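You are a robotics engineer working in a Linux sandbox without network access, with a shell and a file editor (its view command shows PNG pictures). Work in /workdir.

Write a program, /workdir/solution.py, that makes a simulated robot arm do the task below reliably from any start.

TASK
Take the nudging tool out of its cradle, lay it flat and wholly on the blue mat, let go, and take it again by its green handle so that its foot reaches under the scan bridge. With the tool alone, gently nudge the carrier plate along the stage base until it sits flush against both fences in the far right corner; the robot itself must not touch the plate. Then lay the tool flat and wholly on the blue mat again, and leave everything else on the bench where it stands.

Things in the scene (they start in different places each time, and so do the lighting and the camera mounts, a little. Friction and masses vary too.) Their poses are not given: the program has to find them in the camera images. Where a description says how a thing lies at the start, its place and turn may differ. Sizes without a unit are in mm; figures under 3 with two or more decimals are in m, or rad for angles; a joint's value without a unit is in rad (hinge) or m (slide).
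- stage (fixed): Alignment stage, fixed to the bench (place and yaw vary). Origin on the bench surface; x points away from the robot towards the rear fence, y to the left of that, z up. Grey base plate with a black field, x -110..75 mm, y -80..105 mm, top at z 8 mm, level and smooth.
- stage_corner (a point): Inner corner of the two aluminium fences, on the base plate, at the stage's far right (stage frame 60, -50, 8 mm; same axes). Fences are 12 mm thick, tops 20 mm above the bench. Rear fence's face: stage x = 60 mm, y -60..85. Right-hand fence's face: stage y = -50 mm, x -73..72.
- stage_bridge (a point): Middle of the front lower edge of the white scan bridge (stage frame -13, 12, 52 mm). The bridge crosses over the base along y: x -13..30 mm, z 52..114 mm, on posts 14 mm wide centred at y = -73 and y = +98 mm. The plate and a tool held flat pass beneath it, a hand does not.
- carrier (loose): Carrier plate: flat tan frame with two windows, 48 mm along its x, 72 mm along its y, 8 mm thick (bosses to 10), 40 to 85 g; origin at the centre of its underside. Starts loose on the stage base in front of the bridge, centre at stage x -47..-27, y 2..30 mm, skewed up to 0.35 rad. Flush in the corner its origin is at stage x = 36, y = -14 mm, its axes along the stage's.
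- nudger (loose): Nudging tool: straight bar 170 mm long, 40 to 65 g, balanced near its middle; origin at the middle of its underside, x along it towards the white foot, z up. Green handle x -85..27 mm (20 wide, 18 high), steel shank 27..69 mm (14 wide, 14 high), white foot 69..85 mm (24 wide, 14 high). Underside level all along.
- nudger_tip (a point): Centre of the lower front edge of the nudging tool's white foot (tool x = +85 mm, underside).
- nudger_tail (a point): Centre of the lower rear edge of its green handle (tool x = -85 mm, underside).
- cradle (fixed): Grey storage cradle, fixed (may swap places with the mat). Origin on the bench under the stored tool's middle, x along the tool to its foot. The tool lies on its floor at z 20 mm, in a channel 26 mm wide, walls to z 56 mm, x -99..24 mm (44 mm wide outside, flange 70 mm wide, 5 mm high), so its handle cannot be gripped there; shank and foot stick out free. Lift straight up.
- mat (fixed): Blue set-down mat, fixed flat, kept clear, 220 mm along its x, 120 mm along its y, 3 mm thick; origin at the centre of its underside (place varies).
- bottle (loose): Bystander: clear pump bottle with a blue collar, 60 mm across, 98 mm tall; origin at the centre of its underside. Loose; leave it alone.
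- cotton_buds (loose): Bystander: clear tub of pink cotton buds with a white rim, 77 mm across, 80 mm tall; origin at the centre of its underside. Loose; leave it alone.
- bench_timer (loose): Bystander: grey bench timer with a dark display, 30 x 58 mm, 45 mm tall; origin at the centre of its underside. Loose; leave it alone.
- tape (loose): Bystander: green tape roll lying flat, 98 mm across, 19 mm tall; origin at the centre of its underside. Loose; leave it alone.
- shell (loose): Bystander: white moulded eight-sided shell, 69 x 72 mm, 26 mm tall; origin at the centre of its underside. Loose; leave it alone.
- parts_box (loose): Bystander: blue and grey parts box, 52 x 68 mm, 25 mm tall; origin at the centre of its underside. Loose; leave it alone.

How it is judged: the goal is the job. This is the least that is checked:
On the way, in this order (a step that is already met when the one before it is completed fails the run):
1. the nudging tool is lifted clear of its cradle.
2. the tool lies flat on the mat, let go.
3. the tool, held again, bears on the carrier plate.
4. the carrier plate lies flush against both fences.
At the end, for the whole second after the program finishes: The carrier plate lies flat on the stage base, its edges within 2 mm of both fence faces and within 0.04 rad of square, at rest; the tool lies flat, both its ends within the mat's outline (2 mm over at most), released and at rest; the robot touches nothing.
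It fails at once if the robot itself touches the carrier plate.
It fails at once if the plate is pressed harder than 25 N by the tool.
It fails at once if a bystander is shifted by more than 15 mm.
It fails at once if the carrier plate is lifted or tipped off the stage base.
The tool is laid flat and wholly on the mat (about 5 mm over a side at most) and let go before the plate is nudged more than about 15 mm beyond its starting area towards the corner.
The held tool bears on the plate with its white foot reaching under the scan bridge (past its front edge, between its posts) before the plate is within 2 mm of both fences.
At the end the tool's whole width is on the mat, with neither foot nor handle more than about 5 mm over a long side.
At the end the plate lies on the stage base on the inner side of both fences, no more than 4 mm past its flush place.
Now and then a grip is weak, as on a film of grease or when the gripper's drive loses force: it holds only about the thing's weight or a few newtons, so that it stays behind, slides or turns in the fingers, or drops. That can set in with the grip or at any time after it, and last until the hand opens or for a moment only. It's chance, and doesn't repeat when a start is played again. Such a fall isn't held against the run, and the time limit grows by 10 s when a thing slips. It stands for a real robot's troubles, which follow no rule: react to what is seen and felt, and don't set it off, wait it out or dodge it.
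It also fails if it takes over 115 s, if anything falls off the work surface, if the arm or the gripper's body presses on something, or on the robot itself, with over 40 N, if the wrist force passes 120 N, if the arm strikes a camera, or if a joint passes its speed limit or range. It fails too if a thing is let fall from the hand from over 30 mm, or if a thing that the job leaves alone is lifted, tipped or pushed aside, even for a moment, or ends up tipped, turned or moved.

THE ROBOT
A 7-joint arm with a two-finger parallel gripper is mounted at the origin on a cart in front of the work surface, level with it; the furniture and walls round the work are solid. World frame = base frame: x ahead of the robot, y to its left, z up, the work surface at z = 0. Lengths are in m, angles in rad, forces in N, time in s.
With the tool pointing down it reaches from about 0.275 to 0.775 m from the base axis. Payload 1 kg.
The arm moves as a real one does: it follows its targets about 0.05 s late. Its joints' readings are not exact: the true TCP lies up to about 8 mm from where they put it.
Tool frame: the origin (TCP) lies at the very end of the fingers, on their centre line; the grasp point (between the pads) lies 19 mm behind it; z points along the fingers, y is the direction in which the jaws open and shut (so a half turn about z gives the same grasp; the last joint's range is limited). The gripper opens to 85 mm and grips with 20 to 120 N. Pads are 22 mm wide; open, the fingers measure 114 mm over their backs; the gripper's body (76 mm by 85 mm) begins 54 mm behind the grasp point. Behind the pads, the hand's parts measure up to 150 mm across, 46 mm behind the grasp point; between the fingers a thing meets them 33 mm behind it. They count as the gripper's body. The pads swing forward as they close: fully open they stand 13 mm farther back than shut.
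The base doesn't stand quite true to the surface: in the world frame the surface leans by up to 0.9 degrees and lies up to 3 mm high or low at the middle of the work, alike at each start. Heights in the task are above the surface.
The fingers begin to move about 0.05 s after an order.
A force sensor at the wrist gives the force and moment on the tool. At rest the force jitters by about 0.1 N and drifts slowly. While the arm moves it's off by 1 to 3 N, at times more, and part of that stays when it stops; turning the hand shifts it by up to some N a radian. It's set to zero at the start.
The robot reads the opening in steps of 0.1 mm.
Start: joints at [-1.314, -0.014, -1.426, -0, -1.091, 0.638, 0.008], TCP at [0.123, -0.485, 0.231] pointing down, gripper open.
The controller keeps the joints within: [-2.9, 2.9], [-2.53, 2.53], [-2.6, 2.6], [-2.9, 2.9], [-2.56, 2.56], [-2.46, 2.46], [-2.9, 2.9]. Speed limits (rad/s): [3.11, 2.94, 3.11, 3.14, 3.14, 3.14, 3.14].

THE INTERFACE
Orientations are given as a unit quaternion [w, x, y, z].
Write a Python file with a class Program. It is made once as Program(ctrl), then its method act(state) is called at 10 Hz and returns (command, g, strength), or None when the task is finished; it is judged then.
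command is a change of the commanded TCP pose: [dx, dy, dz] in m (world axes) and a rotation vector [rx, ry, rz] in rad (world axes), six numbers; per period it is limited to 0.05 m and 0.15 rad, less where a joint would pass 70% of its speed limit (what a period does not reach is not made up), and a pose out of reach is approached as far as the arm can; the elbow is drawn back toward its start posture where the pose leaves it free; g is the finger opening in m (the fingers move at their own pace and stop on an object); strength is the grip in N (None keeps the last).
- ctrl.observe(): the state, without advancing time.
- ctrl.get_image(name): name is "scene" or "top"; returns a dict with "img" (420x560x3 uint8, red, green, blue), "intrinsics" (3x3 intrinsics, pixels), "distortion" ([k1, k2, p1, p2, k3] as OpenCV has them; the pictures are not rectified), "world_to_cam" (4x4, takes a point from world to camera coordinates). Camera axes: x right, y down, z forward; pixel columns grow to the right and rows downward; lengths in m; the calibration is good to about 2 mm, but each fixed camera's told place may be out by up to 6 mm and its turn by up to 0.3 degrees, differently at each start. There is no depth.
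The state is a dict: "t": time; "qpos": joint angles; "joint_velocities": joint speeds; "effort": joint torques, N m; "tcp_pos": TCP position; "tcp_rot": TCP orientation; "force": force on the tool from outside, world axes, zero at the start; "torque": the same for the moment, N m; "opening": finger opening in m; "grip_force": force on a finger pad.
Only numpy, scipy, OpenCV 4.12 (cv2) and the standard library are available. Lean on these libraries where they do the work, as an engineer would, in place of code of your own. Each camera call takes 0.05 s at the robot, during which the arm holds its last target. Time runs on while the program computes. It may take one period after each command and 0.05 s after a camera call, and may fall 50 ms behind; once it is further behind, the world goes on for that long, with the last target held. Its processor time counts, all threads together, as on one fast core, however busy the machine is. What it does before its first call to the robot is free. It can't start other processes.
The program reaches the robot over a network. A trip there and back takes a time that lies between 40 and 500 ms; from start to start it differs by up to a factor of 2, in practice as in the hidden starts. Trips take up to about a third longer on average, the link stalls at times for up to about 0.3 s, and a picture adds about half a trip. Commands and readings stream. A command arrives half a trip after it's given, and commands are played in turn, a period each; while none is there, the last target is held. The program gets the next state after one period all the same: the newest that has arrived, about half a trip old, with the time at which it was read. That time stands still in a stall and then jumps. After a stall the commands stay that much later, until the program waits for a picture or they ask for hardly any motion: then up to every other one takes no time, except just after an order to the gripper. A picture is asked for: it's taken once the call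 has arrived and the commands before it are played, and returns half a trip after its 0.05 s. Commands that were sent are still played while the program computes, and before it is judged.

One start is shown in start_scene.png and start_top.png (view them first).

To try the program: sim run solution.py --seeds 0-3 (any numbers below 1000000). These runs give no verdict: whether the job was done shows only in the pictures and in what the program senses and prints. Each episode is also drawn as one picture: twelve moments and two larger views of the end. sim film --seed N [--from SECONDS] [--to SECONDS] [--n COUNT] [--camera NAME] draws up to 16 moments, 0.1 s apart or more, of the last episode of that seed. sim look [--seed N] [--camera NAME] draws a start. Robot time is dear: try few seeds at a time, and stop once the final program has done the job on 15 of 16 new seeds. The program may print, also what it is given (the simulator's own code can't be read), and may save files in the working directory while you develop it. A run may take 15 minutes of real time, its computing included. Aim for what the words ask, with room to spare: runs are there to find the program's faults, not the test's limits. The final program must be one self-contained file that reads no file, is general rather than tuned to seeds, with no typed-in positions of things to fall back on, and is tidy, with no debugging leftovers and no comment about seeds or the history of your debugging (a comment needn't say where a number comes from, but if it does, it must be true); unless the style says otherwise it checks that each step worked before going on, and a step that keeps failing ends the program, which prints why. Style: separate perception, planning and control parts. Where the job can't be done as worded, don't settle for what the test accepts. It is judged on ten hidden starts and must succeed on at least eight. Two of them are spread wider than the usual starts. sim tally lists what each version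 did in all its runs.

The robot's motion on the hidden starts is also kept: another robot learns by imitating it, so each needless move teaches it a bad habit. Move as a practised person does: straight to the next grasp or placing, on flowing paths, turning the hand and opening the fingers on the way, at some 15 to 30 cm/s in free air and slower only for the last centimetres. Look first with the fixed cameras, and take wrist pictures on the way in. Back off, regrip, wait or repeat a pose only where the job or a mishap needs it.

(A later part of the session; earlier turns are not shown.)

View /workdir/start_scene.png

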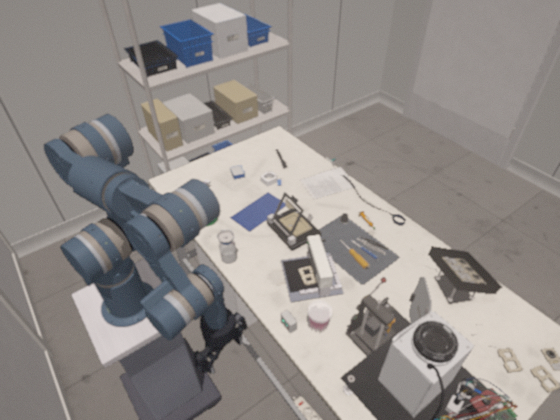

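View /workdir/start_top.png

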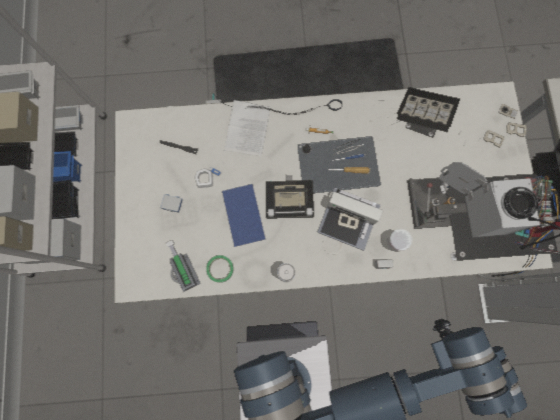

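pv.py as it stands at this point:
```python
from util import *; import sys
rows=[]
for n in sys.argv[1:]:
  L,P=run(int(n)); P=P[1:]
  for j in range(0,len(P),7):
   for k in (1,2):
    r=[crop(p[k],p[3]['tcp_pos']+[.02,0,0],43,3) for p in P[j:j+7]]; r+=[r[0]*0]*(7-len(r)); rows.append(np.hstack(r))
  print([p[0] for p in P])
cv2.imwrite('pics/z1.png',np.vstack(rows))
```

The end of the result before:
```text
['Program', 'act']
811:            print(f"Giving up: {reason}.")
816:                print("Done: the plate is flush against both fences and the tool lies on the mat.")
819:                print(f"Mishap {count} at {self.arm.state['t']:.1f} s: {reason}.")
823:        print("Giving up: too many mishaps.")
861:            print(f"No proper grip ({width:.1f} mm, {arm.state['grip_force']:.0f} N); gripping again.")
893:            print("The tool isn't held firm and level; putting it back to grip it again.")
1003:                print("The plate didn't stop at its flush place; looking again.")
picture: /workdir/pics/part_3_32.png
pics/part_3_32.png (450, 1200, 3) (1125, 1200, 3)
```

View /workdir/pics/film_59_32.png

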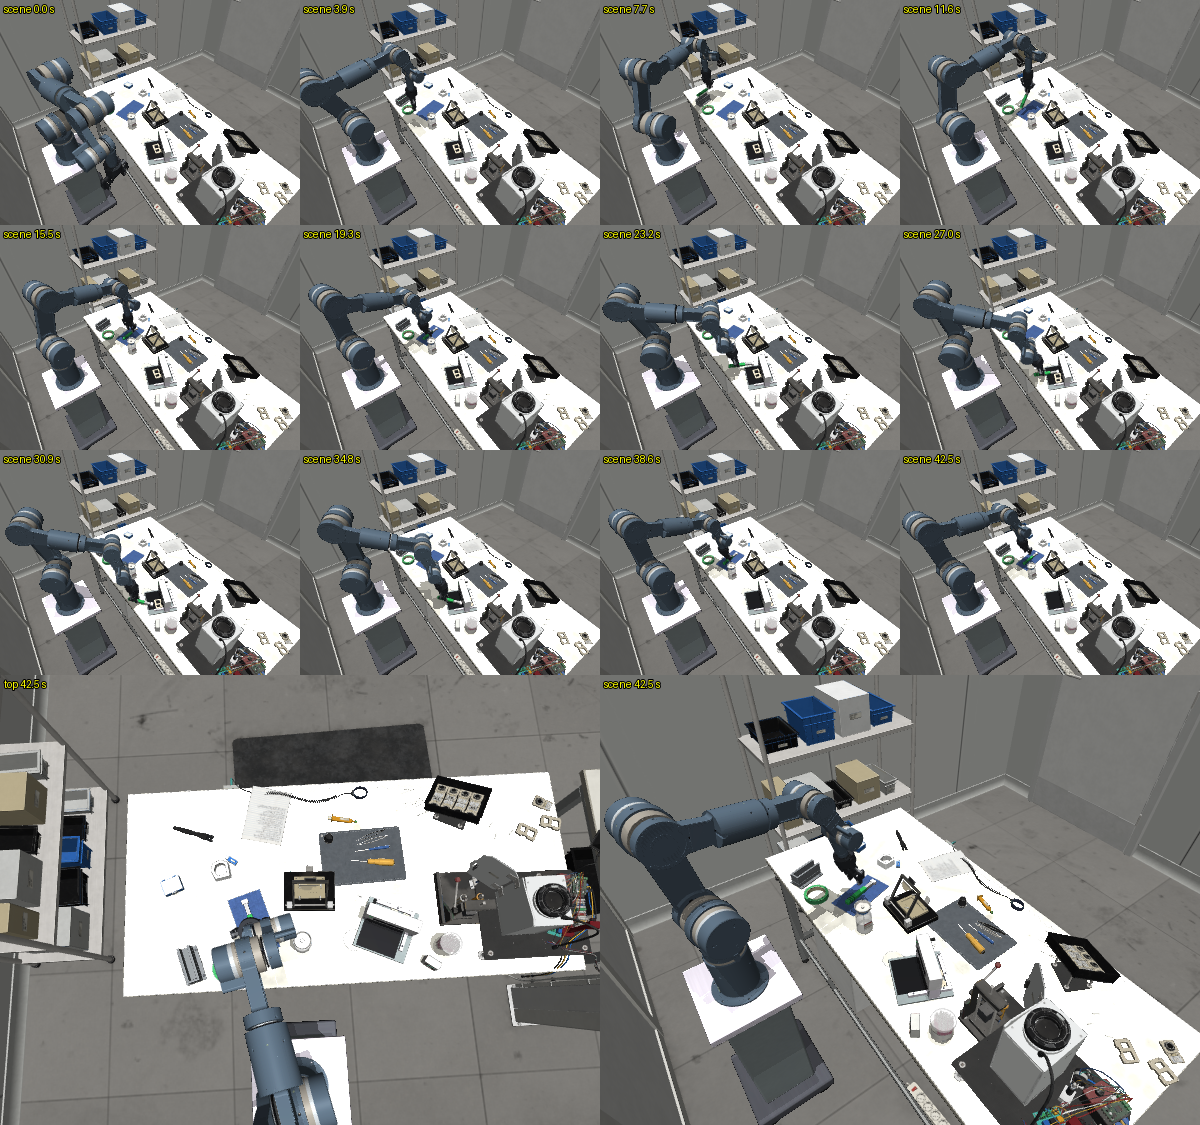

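```bash
cd /workdir && cat > chk.py <<'E'
# before/after from the simulator's film: top diff, scene diff, enlarged end views
import sys,subprocess,cv2,numpy as np,re
rows=[]
for s in sys.argv[1:]:
    r=[]
    for cam,box in (('top',(130,130,490,340)),('scene',(150,140,430,350))):
        o=subprocess.run(['sim','film','--seed',s,'--n','2','--camera',cam],capture_output=True,text=True).stdout
        im=cv2.imread(re.search(r'/workdir\S+png',o).group()); a,b=im[:,:600],im[:,600:]
        c=lambda m:cv2.resize(m[box[1]:box[3],box[0]:box[2]],None,fx=1.6,fy=1.6,interpolation=cv2.INTER_CUBIC)
        if cam=='top': r.append(c(b))
        d=cv2.absdiff(a,b).max(2)>25; m=b.copy(); m[d]=(m[d]*.5+np.array([0,0,127])).astype('u1'); r.append(c(m))
    im=np.hstack(r); cv2.putText(im,s,(5,25),0,.8,(255,0,0),2); rows.append(im)
cv2.imwrite('pics/z1.png',np.vstack(rows))
E
md5sum solution.py; sim run solution.py --seeds 100-103 | cut -c1-170; python3 chk.py 100 101 102 103
```

View /workdir/pics/z1.png

```text
b72302df5c61a32a9b532174caa2d2b4  solution.py
seed 100: ran (33.01 s, 0.23 s of it while the program computed)
  peaks (forces smoothed over 0.04 s; joint_speed as a share of its limit): {'wrist_N': 20.45, 'joint_speed': 0.35}
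  printed:
    Done: the plate is flush against both fences and the tool lies on the mat.
seed 101: ran (34.78 s, 0.23 s of it while the program computed)
  peaks (forces smoothed over 0.04 s; joint_speed as a share of its limit): {'wrist_N': 24.45, 'joint_speed': 0.35}
  printed:
    Done: the plate is flush against both fences and the tool lies on the mat.
seed 102: ran (34.48 s, 0.23 s of it while the program computed)
  peaks (forces smoothed over 0.04 s; joint_speed as a share of its limit): {'wrist_N': 18.82, 'joint_speed': 0.37}
  printed:
    Done: the plate is flush against both fences and the tool lies on the mat.
seed 103: ran (34.46 s, 0.24 s of it while the program computed)
  peaks (forces smoothed over 0.04 s; joint_speed as a share of its limit): {'wrist_N': 21.99, 'joint_speed': 0.32}
  printed:
    Done: the plate is flush against both fences and the tool lies on the mat.
seed 100 drawn, picture: /workdir/pics/film_63_100.png
seed 101 drawn, picture: /workdir/pics/film_63_101.png
seed 102 drawn, picture: /workdir/pics/film_63_102.png
seed 103 drawn, picture: /workdir/pics/film_63_103.png
4 run
```

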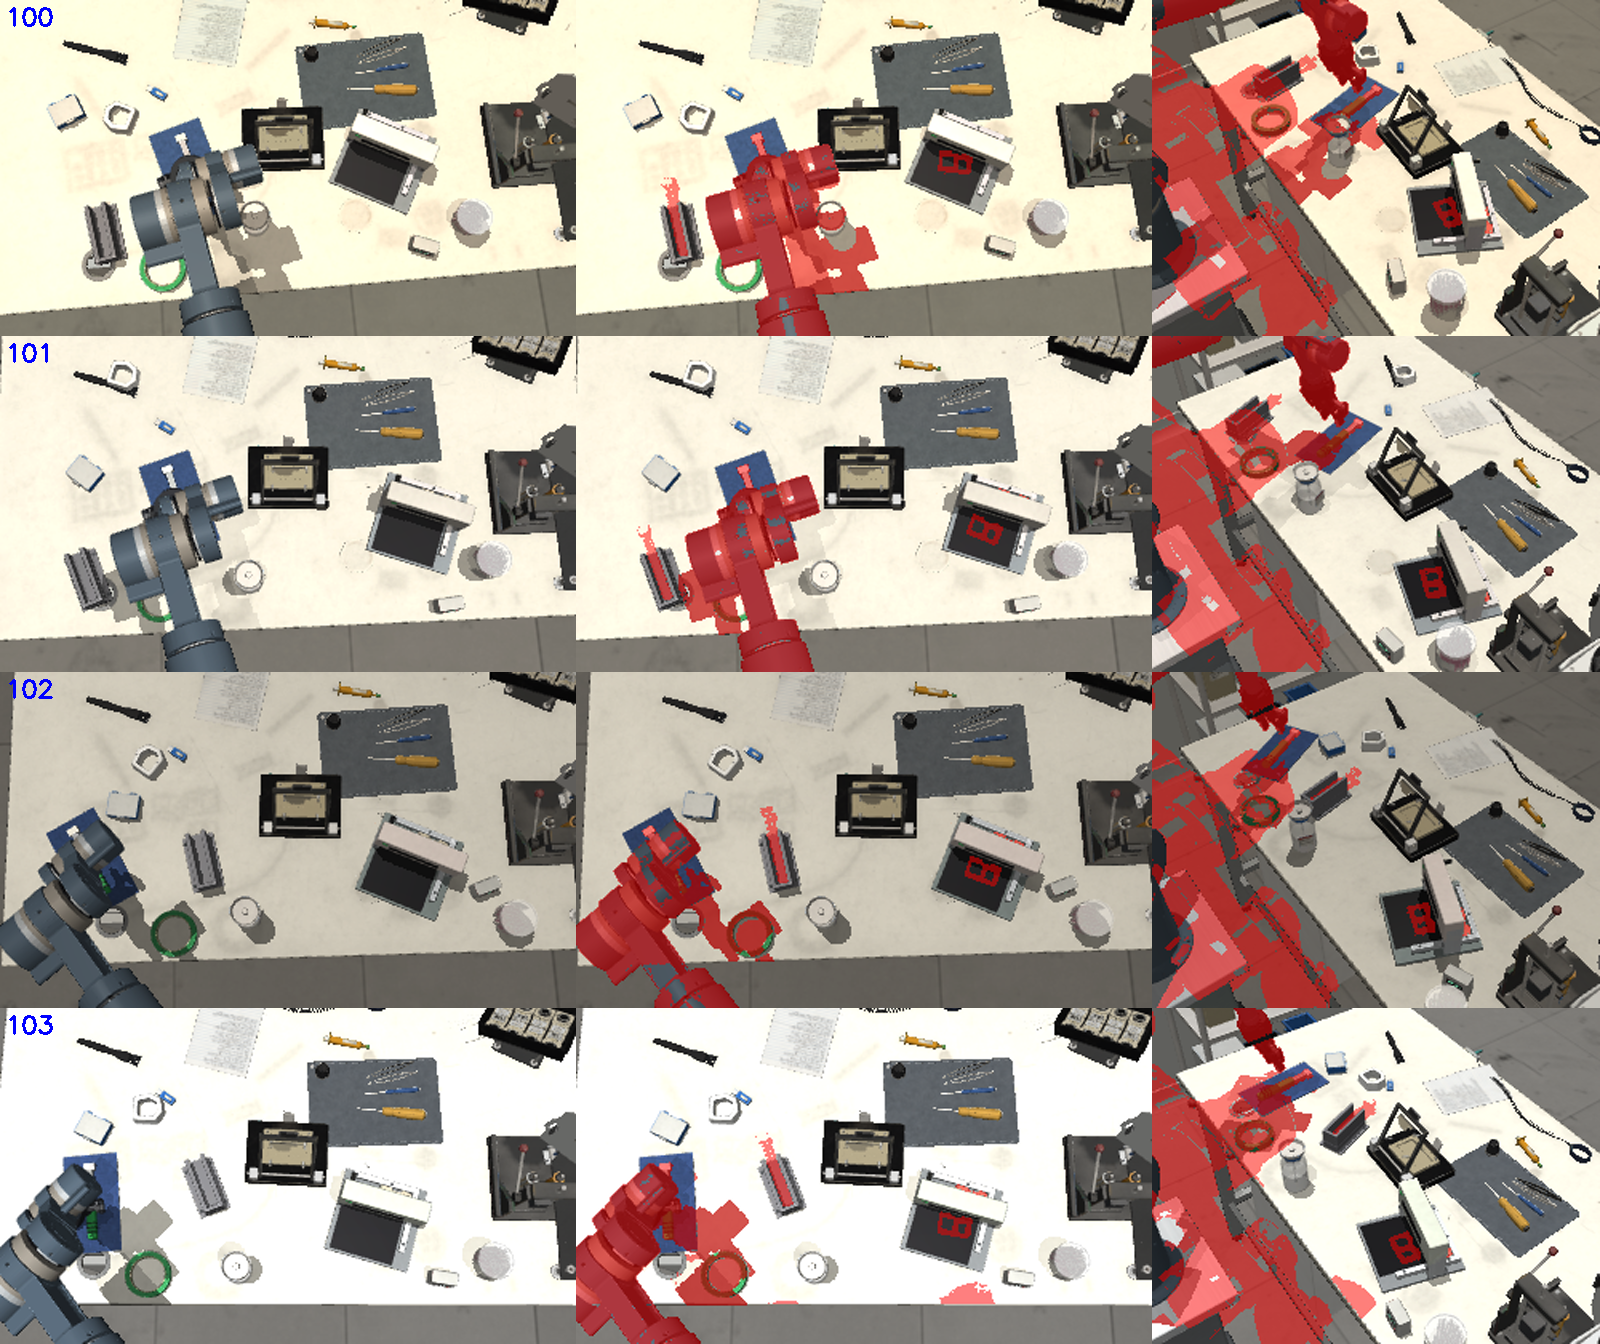

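```bash
cd /workdir && sim run solution.py --seeds 104-107 | grep -v drawn | cut -c1-170; python3 chk.py 104 105 106 107
```

View /workdir/pics/z1.png

```text
seed 104: ran (33.76 s, 0.23 s of it while the program computed)
  peaks (forces smoothed over 0.04 s; joint_speed as a share of its limit): {'wrist_N': 20.72, 'joint_speed': 0.31}
  printed:
    Done: the plate is flush against both fences and the tool lies on the mat.
seed 105: ran (33.32 s, 0.23 s of it while the program computed)
  peaks (forces smoothed over 0.04 s; joint_speed as a share of its limit): {'wrist_N': 19.2, 'joint_speed': 0.34}
  printed:
    Done: the plate is flush against both fences and the tool lies on the mat.
seed 106: ran (38.43 s, 0.24 s of it while the program computed)
  peaks (forces smoothed over 0.04 s; joint_speed as a share of its limit): {'wrist_N': 21.8, 'joint_speed': 0.33}
  printed:
    No proper grip (19.4 mm, 22 N); gripping again.
    Mishap 1 at 14.8 s: the grip has gone weak.
    Done: the plate is flush against both fences and the tool lies on the mat.
seed 107: ran (32.19 s, 0.22 s of it while the program computed)
  peaks (forces smoothed over 0.04 s; joint_speed as a share of its limit): {'wrist_N': 24.57, 'joint_speed': 0.34}
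  printed:
    Done: the plate is flush against both fences and the tool lies on the mat.
4 run
```

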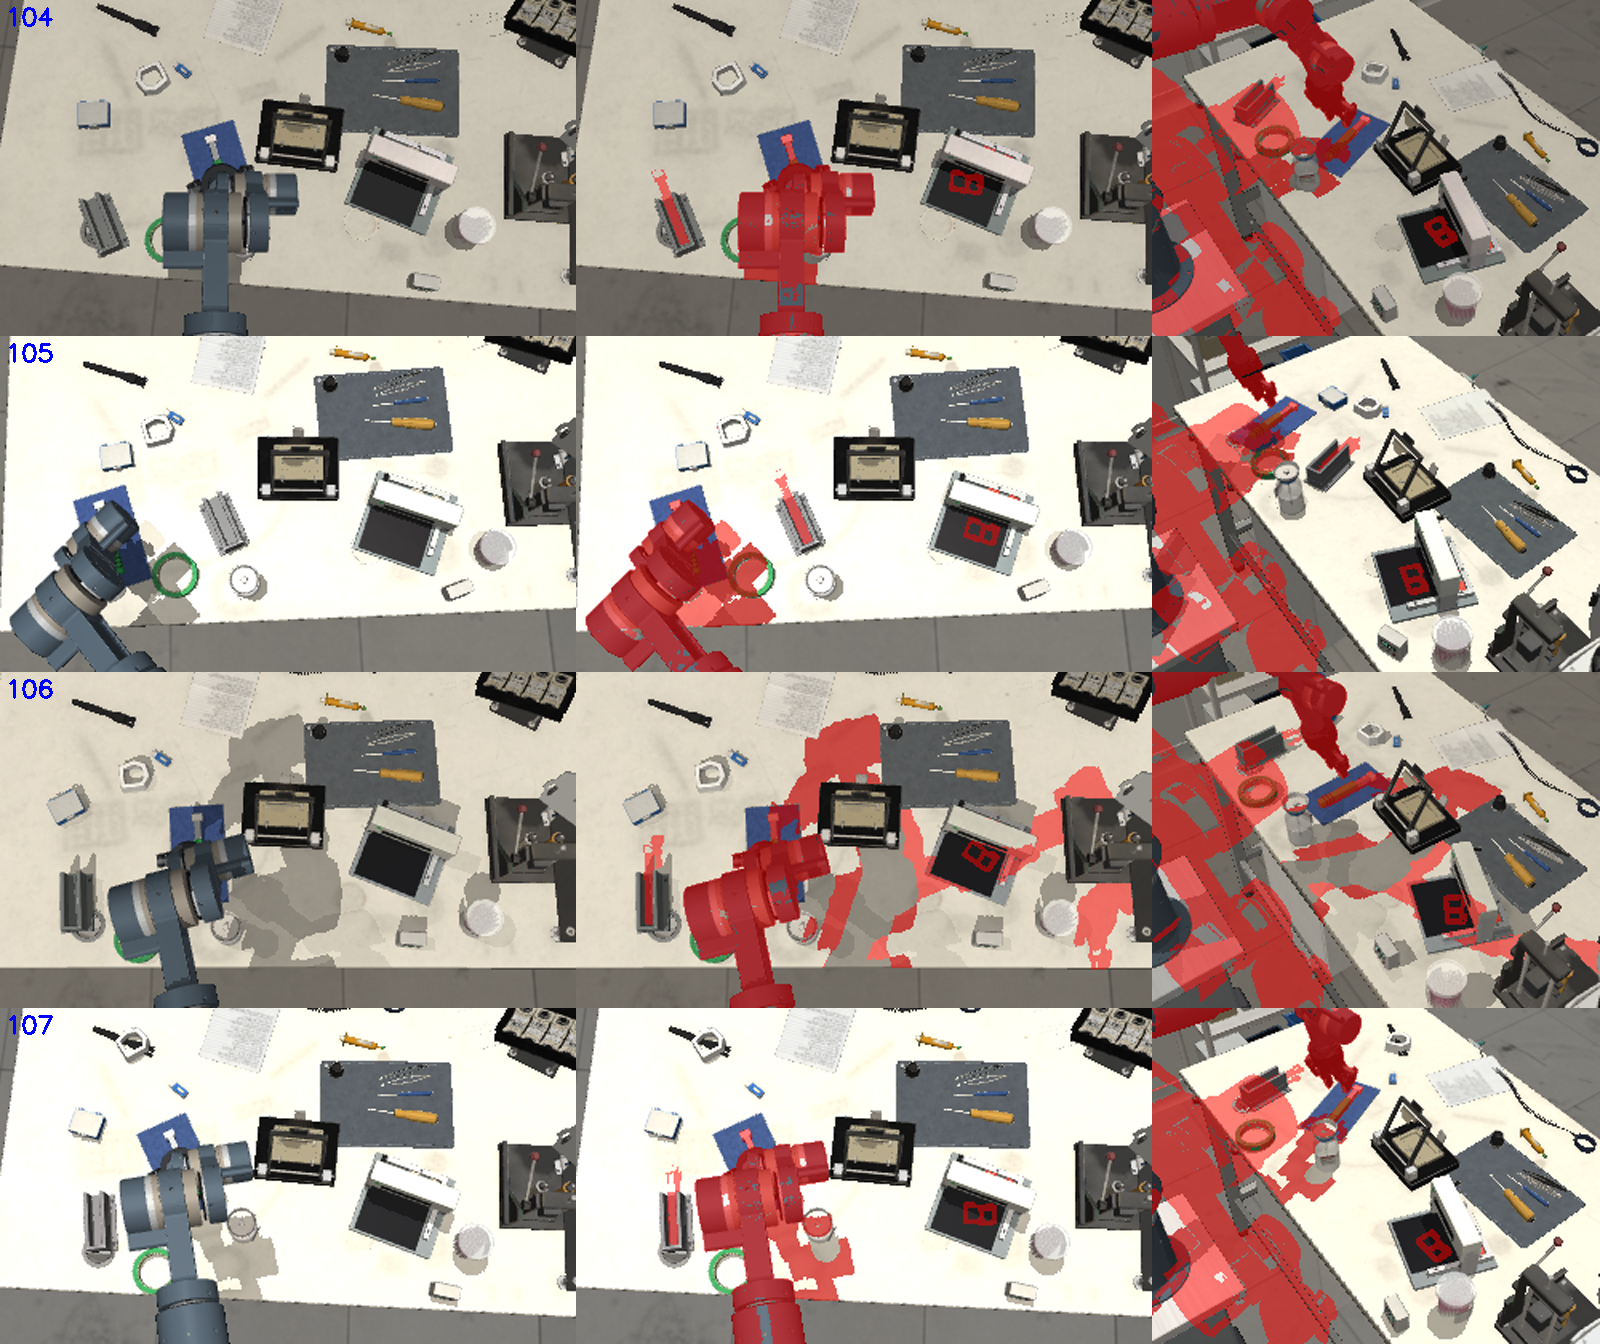

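```bash
cd /workdir && sim run solution.py --seeds 108-111 | grep -v drawn | cut -c1-170; python3 chk.py 108 109 110 111
```

View /workdir/pics/z1.png

```text
seed 108: ran (32.02 s, 0.26 s of it while the program computed)
  peaks (forces smoothed over 0.04 s; joint_speed as a share of its limit): {'wrist_N': 19.29, 'joint_speed': 0.34}
  printed:
    Done: the plate is flush against both fences and the tool lies on the mat.
seed 109: ran (32.97 s, 0.28 s of it while the program computed)
  peaks (forces smoothed over 0.04 s; joint_speed as a share of its limit): {'wrist_N': 21.29, 'joint_speed': 0.3}
  printed:
    Done: the plate is flush against both fences and the tool lies on the mat.
seed 110: ran (32.37 s, 0.25 s of it while the program computed)
  peaks (forces smoothed over 0.04 s; joint_speed as a share of its limit): {'wrist_N': 21.57, 'joint_speed': 0.31}
  printed:
    Done: the plate is flush against both fences and the tool lies on the mat.
seed 111: ran (33.62 s, 0.23 s of it while the program computed)
  peaks (forces smoothed over 0.04 s; joint_speed as a share of its limit): {'wrist_N': 21.81, 'joint_speed': 0.31}
  printed:
    Done: the plate is flush against both fences and the tool lies on the mat.
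4 run
```

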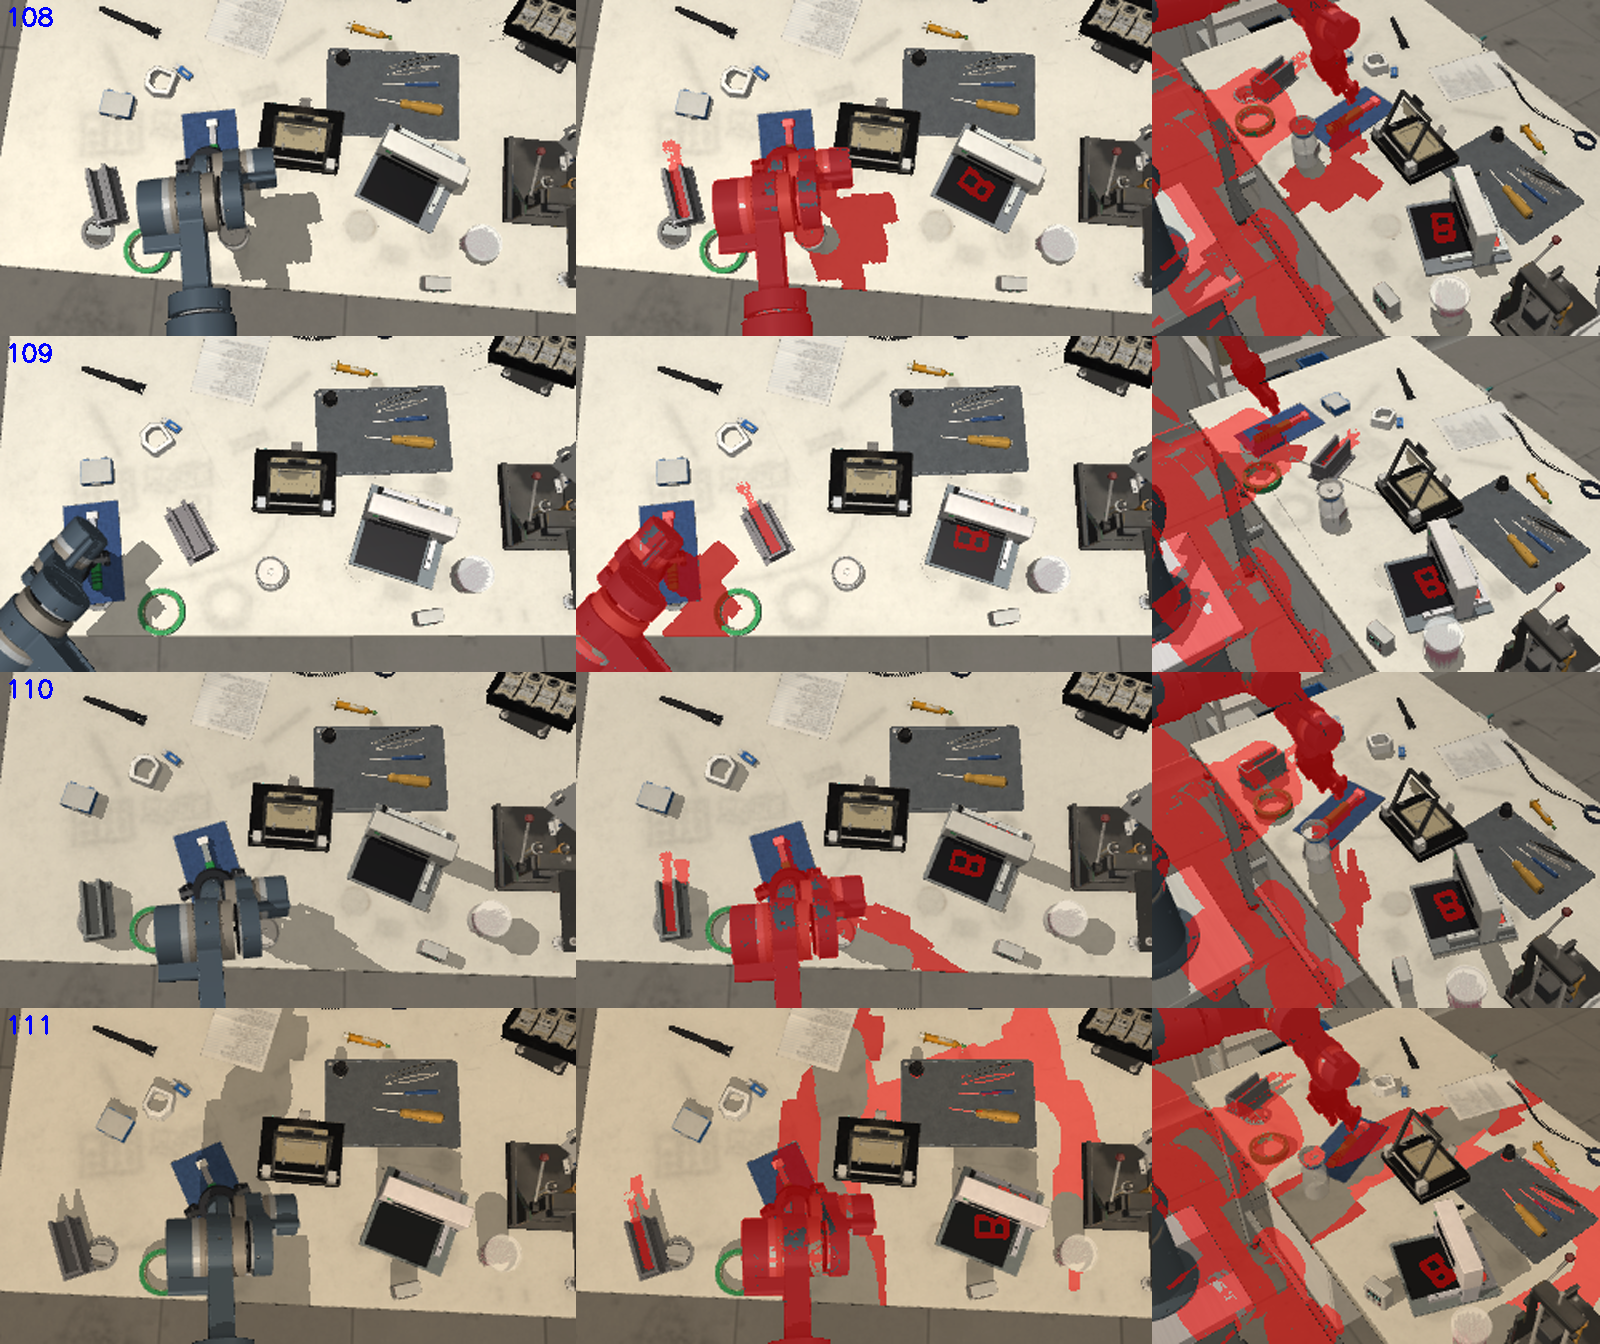

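```bash
cd /workdir && sim run solution.py --seeds 112-115 | grep -v drawn | cut -c1-170; python3 chk.py 112 113 114 115
```

View /workdir/pics/z1.png

```text
seed 112: ran (33.32 s, 0.23 s of it while the program computed)
  peaks (forces smoothed over 0.04 s; joint_speed as a share of its limit): {'wrist_N': 22.51, 'joint_speed': 0.34}
  printed:
    Done: the plate is flush against both fences and the tool lies on the mat.
seed 113: ran (38.26 s, 0.21 s of it while the program computed)
  peaks (forces smoothed over 0.04 s; joint_speed as a share of its limit): {'wrist_N': 18.79, 'joint_speed': 0.31}
  printed:
    Mishap 1 at 14.9 s: the grip has gone weak.
    Done: the plate is flush against both fences and the tool lies on the mat.
seed 114: ran (47.88 s, 0.2 s of it while the program computed)
  peaks (forces smoothed over 0.04 s; joint_speed as a share of its limit): {'wrist_N': 22.16, 'joint_speed': 0.34}
  printed:
    Mishap 1 at 18.1 s: the grip has gone weak.
    Done: the plate is flush against both fences and the tool lies on the mat.
seed 115: ran (33.47 s, 0.23 s of it while the program computed)
  peaks (forces smoothed over 0.04 s; joint_speed as a share of its limit): {'wrist_N': 25.39, 'joint_speed': 0.32}
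  printed:
    Done: the plate is flush against both fences and the tool lies on the mat.
4 run
```

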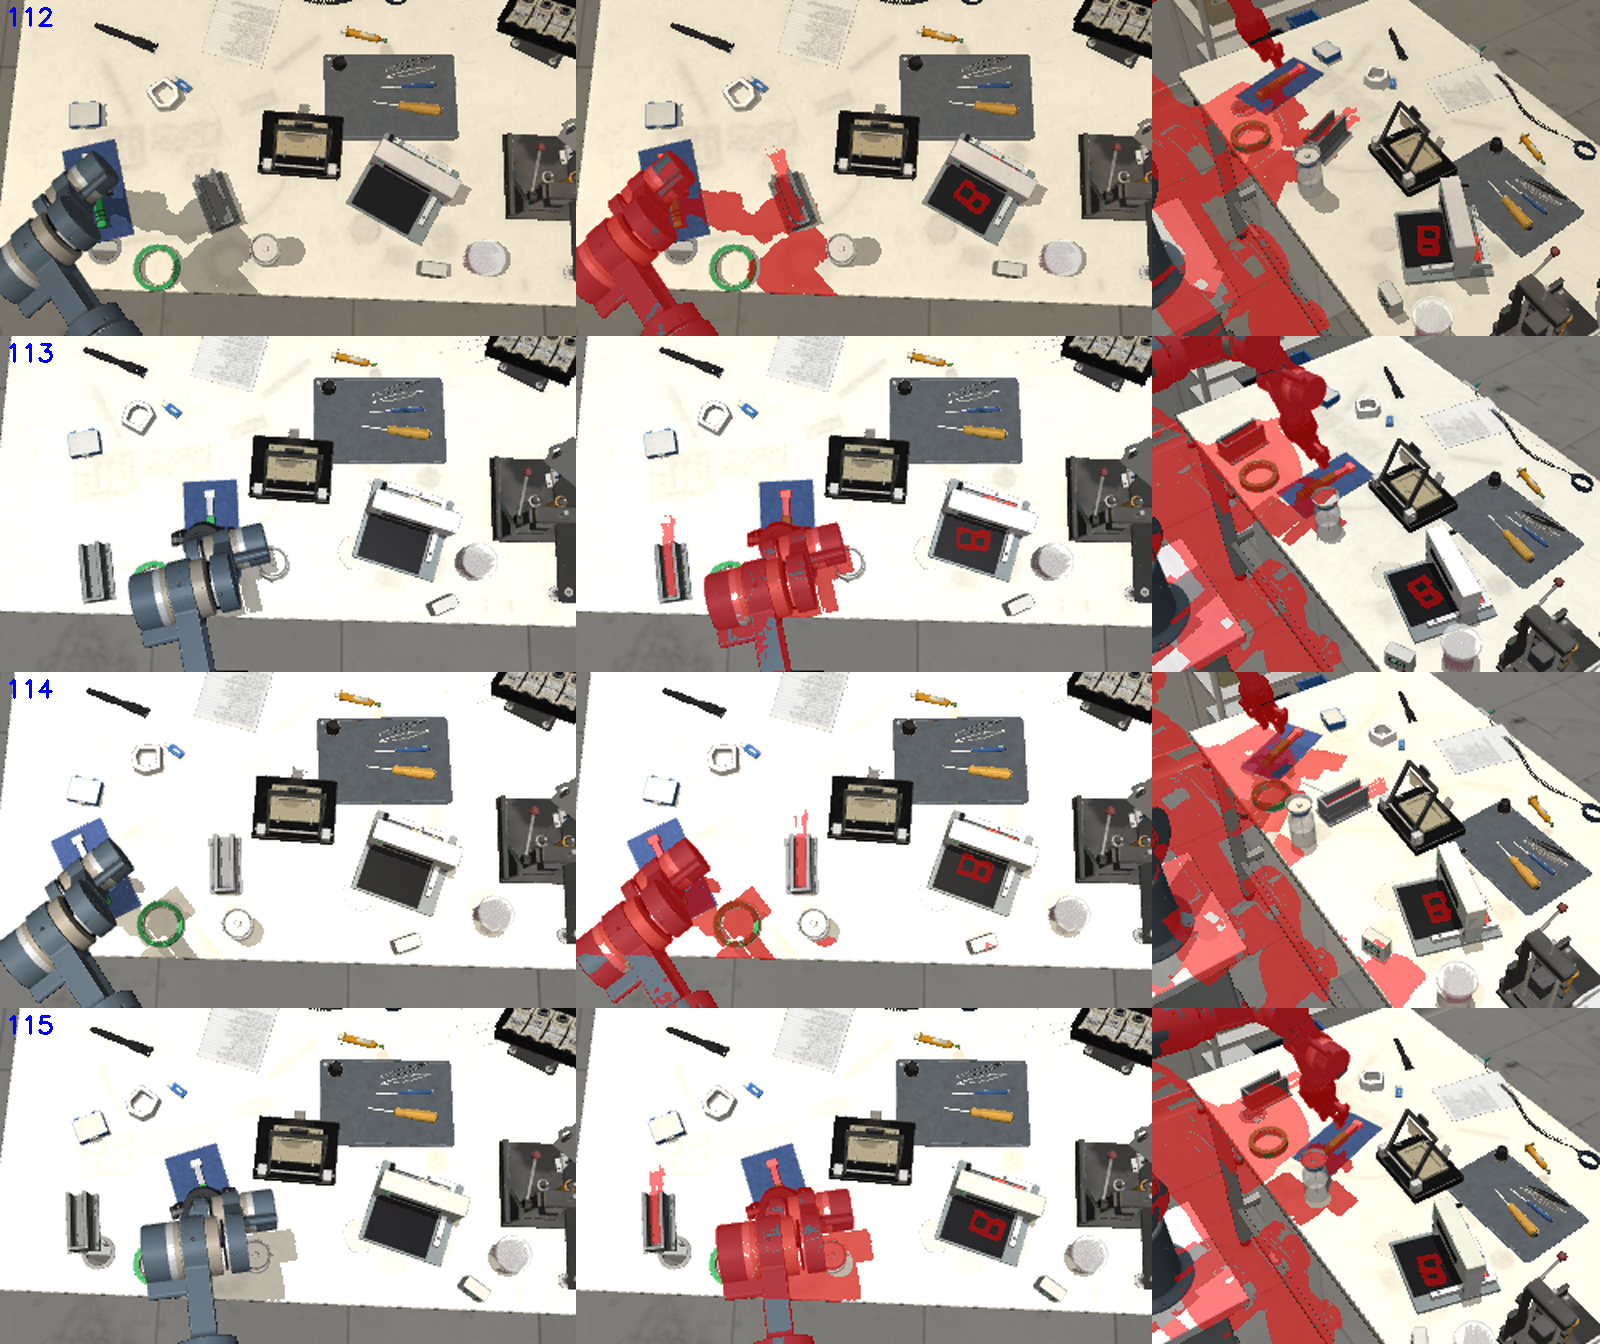

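```bash
cd /workdir && cat > chk2.py <<'E'
import subprocess,cv2,numpy as np,re
A=[];B=[]
for s in range(100,116):
    I={}
    for cam in ('top','scene'):
        o=subprocess.run(['sim','film','--seed',str(s),'--n','2','--camera',cam],capture_output=True,text=True).stdout
        im=cv2.imread(re.search(r'/workdir\S+png',o).group()); I[cam]=im[:,:600],im[:,600:]
    z=lambda m,b,k:cv2.resize(m[b[1]:b[3],b[0]:b[2]],None,fx=k,fy=k,interpolation=cv2.INTER_CUBIC)
    a,b=(z(m,(185,165,295,275),4.4) for m in I['scene'])
    e=cv2.Canny(a,50,110)>0; b[e]=(0,0,255); cv2.putText(b,str(s),(5,25),0,.8,(255,0,0),2); A.append(b)
    c=np.hstack([z(I['top'][1],(350,195,430,275),3),z(I['scene'][1],(280,245,360,325),3)]); cv2.putText(c,str(s),(5,25),0,.8,(255,0,0),2); B.append(c)
for n,X in (('z1',A),('z2',B)): cv2.imwrite('pics/%s.png'%n,np.vstack([np.hstack(X[j:j+4]) for j in range(0,16,4)]))
E
python3 chk2.py; md5sum solution.py; sim tally | tail -25 | cut -c1-220
```

View /workdir/pics/z1.png

View /workdir/pics/z2.png

```text
b72302df5c61a32a9b532174caa2d2b4  solution.py
versions 1-12: 47 runs
version 13, dev_a.py: 1 runs, on seeds 24; peak wrist force 29 N, highest fall 0 mm, largest shift of a thing to be left alone 0 mm
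version 14, dev_b.py: 1 runs, on seeds 25; peak wrist force 16 N, highest fall 0 mm, largest shift of a thing to be left alone 22 mm
version 15, dev_d.py: 1 runs, on seeds 26; peak wrist force 19 N, highest fall 0 mm, largest shift of a thing to be left alone 0 mm
version 16, dev_a.py: 1 runs, on seeds 27; peak wrist force 28 N, highest fall 0 mm, largest shift of a thing to be left alone 0 mm
version 17, dev_b.py: 1 runs, on seeds 28; peak wrist force 28 N, highest fall 1 mm, largest shift of a thing to be left alone 0 mm
version 18, dev_c.py: 1 runs, on seeds 29; peak wrist force 25 N, highest fall 93 mm, largest shift of a thing to be left alone 0 mm
version 19, dev_d.py: 1 runs, on seeds 30; peak wrist force 27 N, highest fall 9 mm, largest shift of a thing to be left alone 0 mm
version 20, dev_a.py: 1 runs, on seeds 31; peak wrist force 0 N, highest fall 0 mm, largest shift of a thing to be left alone 0 mm
version 21, dev.py: 2 runs, on seeds 25,31; peak wrist force 25 N, highest fall 1 mm, largest shift of a thing to be left alone 0 mm
version 22, dev_a.py: 1 runs, on seeds 31; peak wrist force 25 N, highest fall 0 mm, largest shift of a thing to be left alone 0 mm
version 23, dev_a.py: 1 runs, on seeds 32; peak wrist force 23 N, highest fall 0 mm, largest shift of a thing to be left alone 1 mm
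version 24, solution.py as it stands: 16 runs, on seeds 100-115; peak wrist force 25 N, highest fall 0 mm, largest shift of a thing to be left alone 0 mm
```

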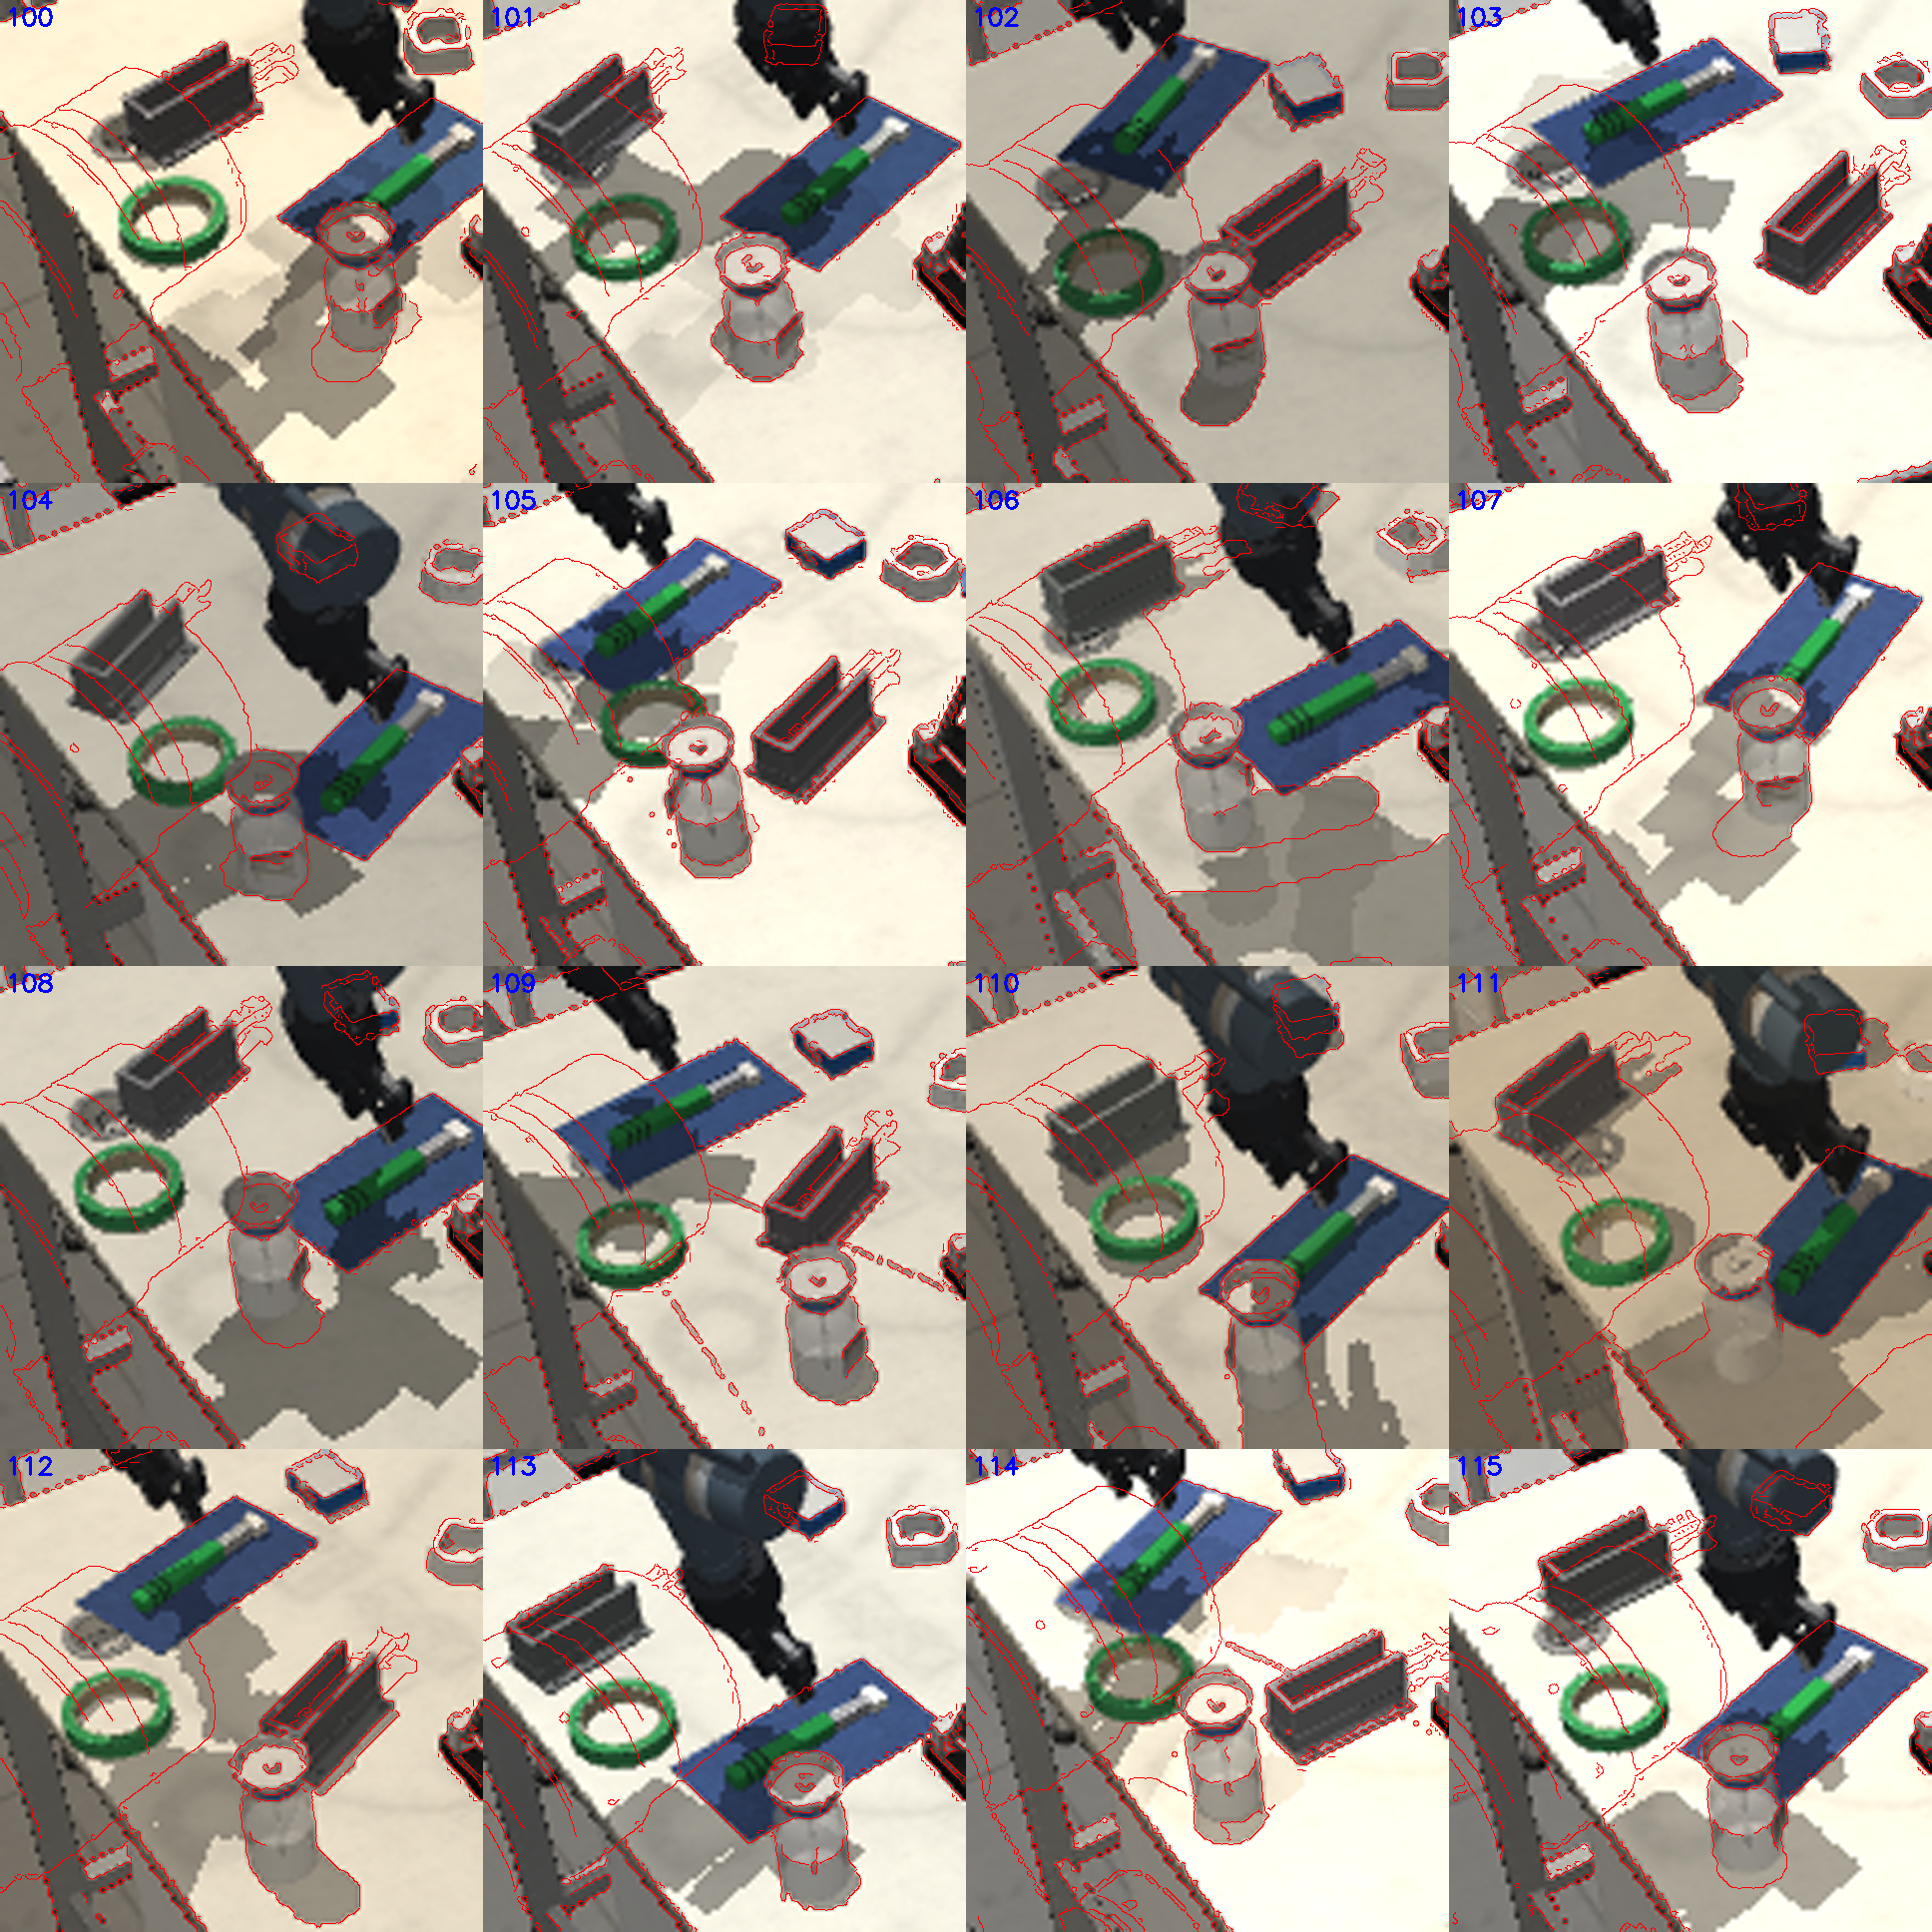

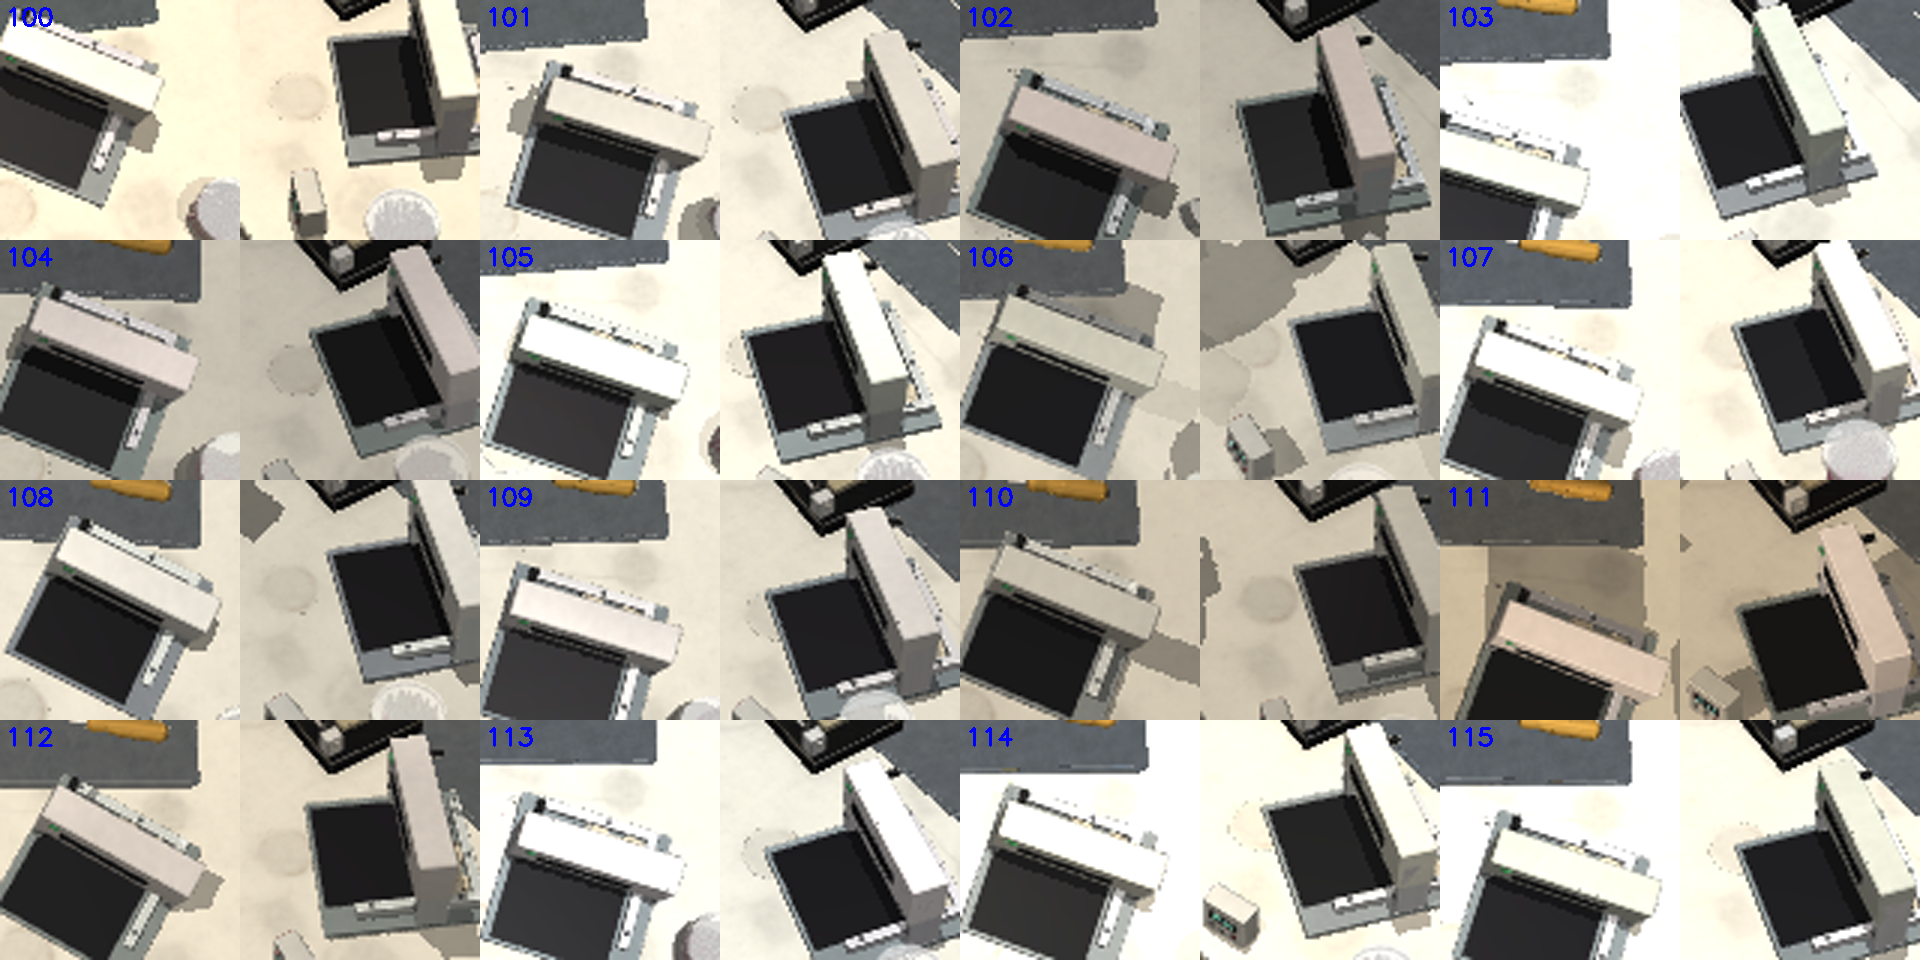

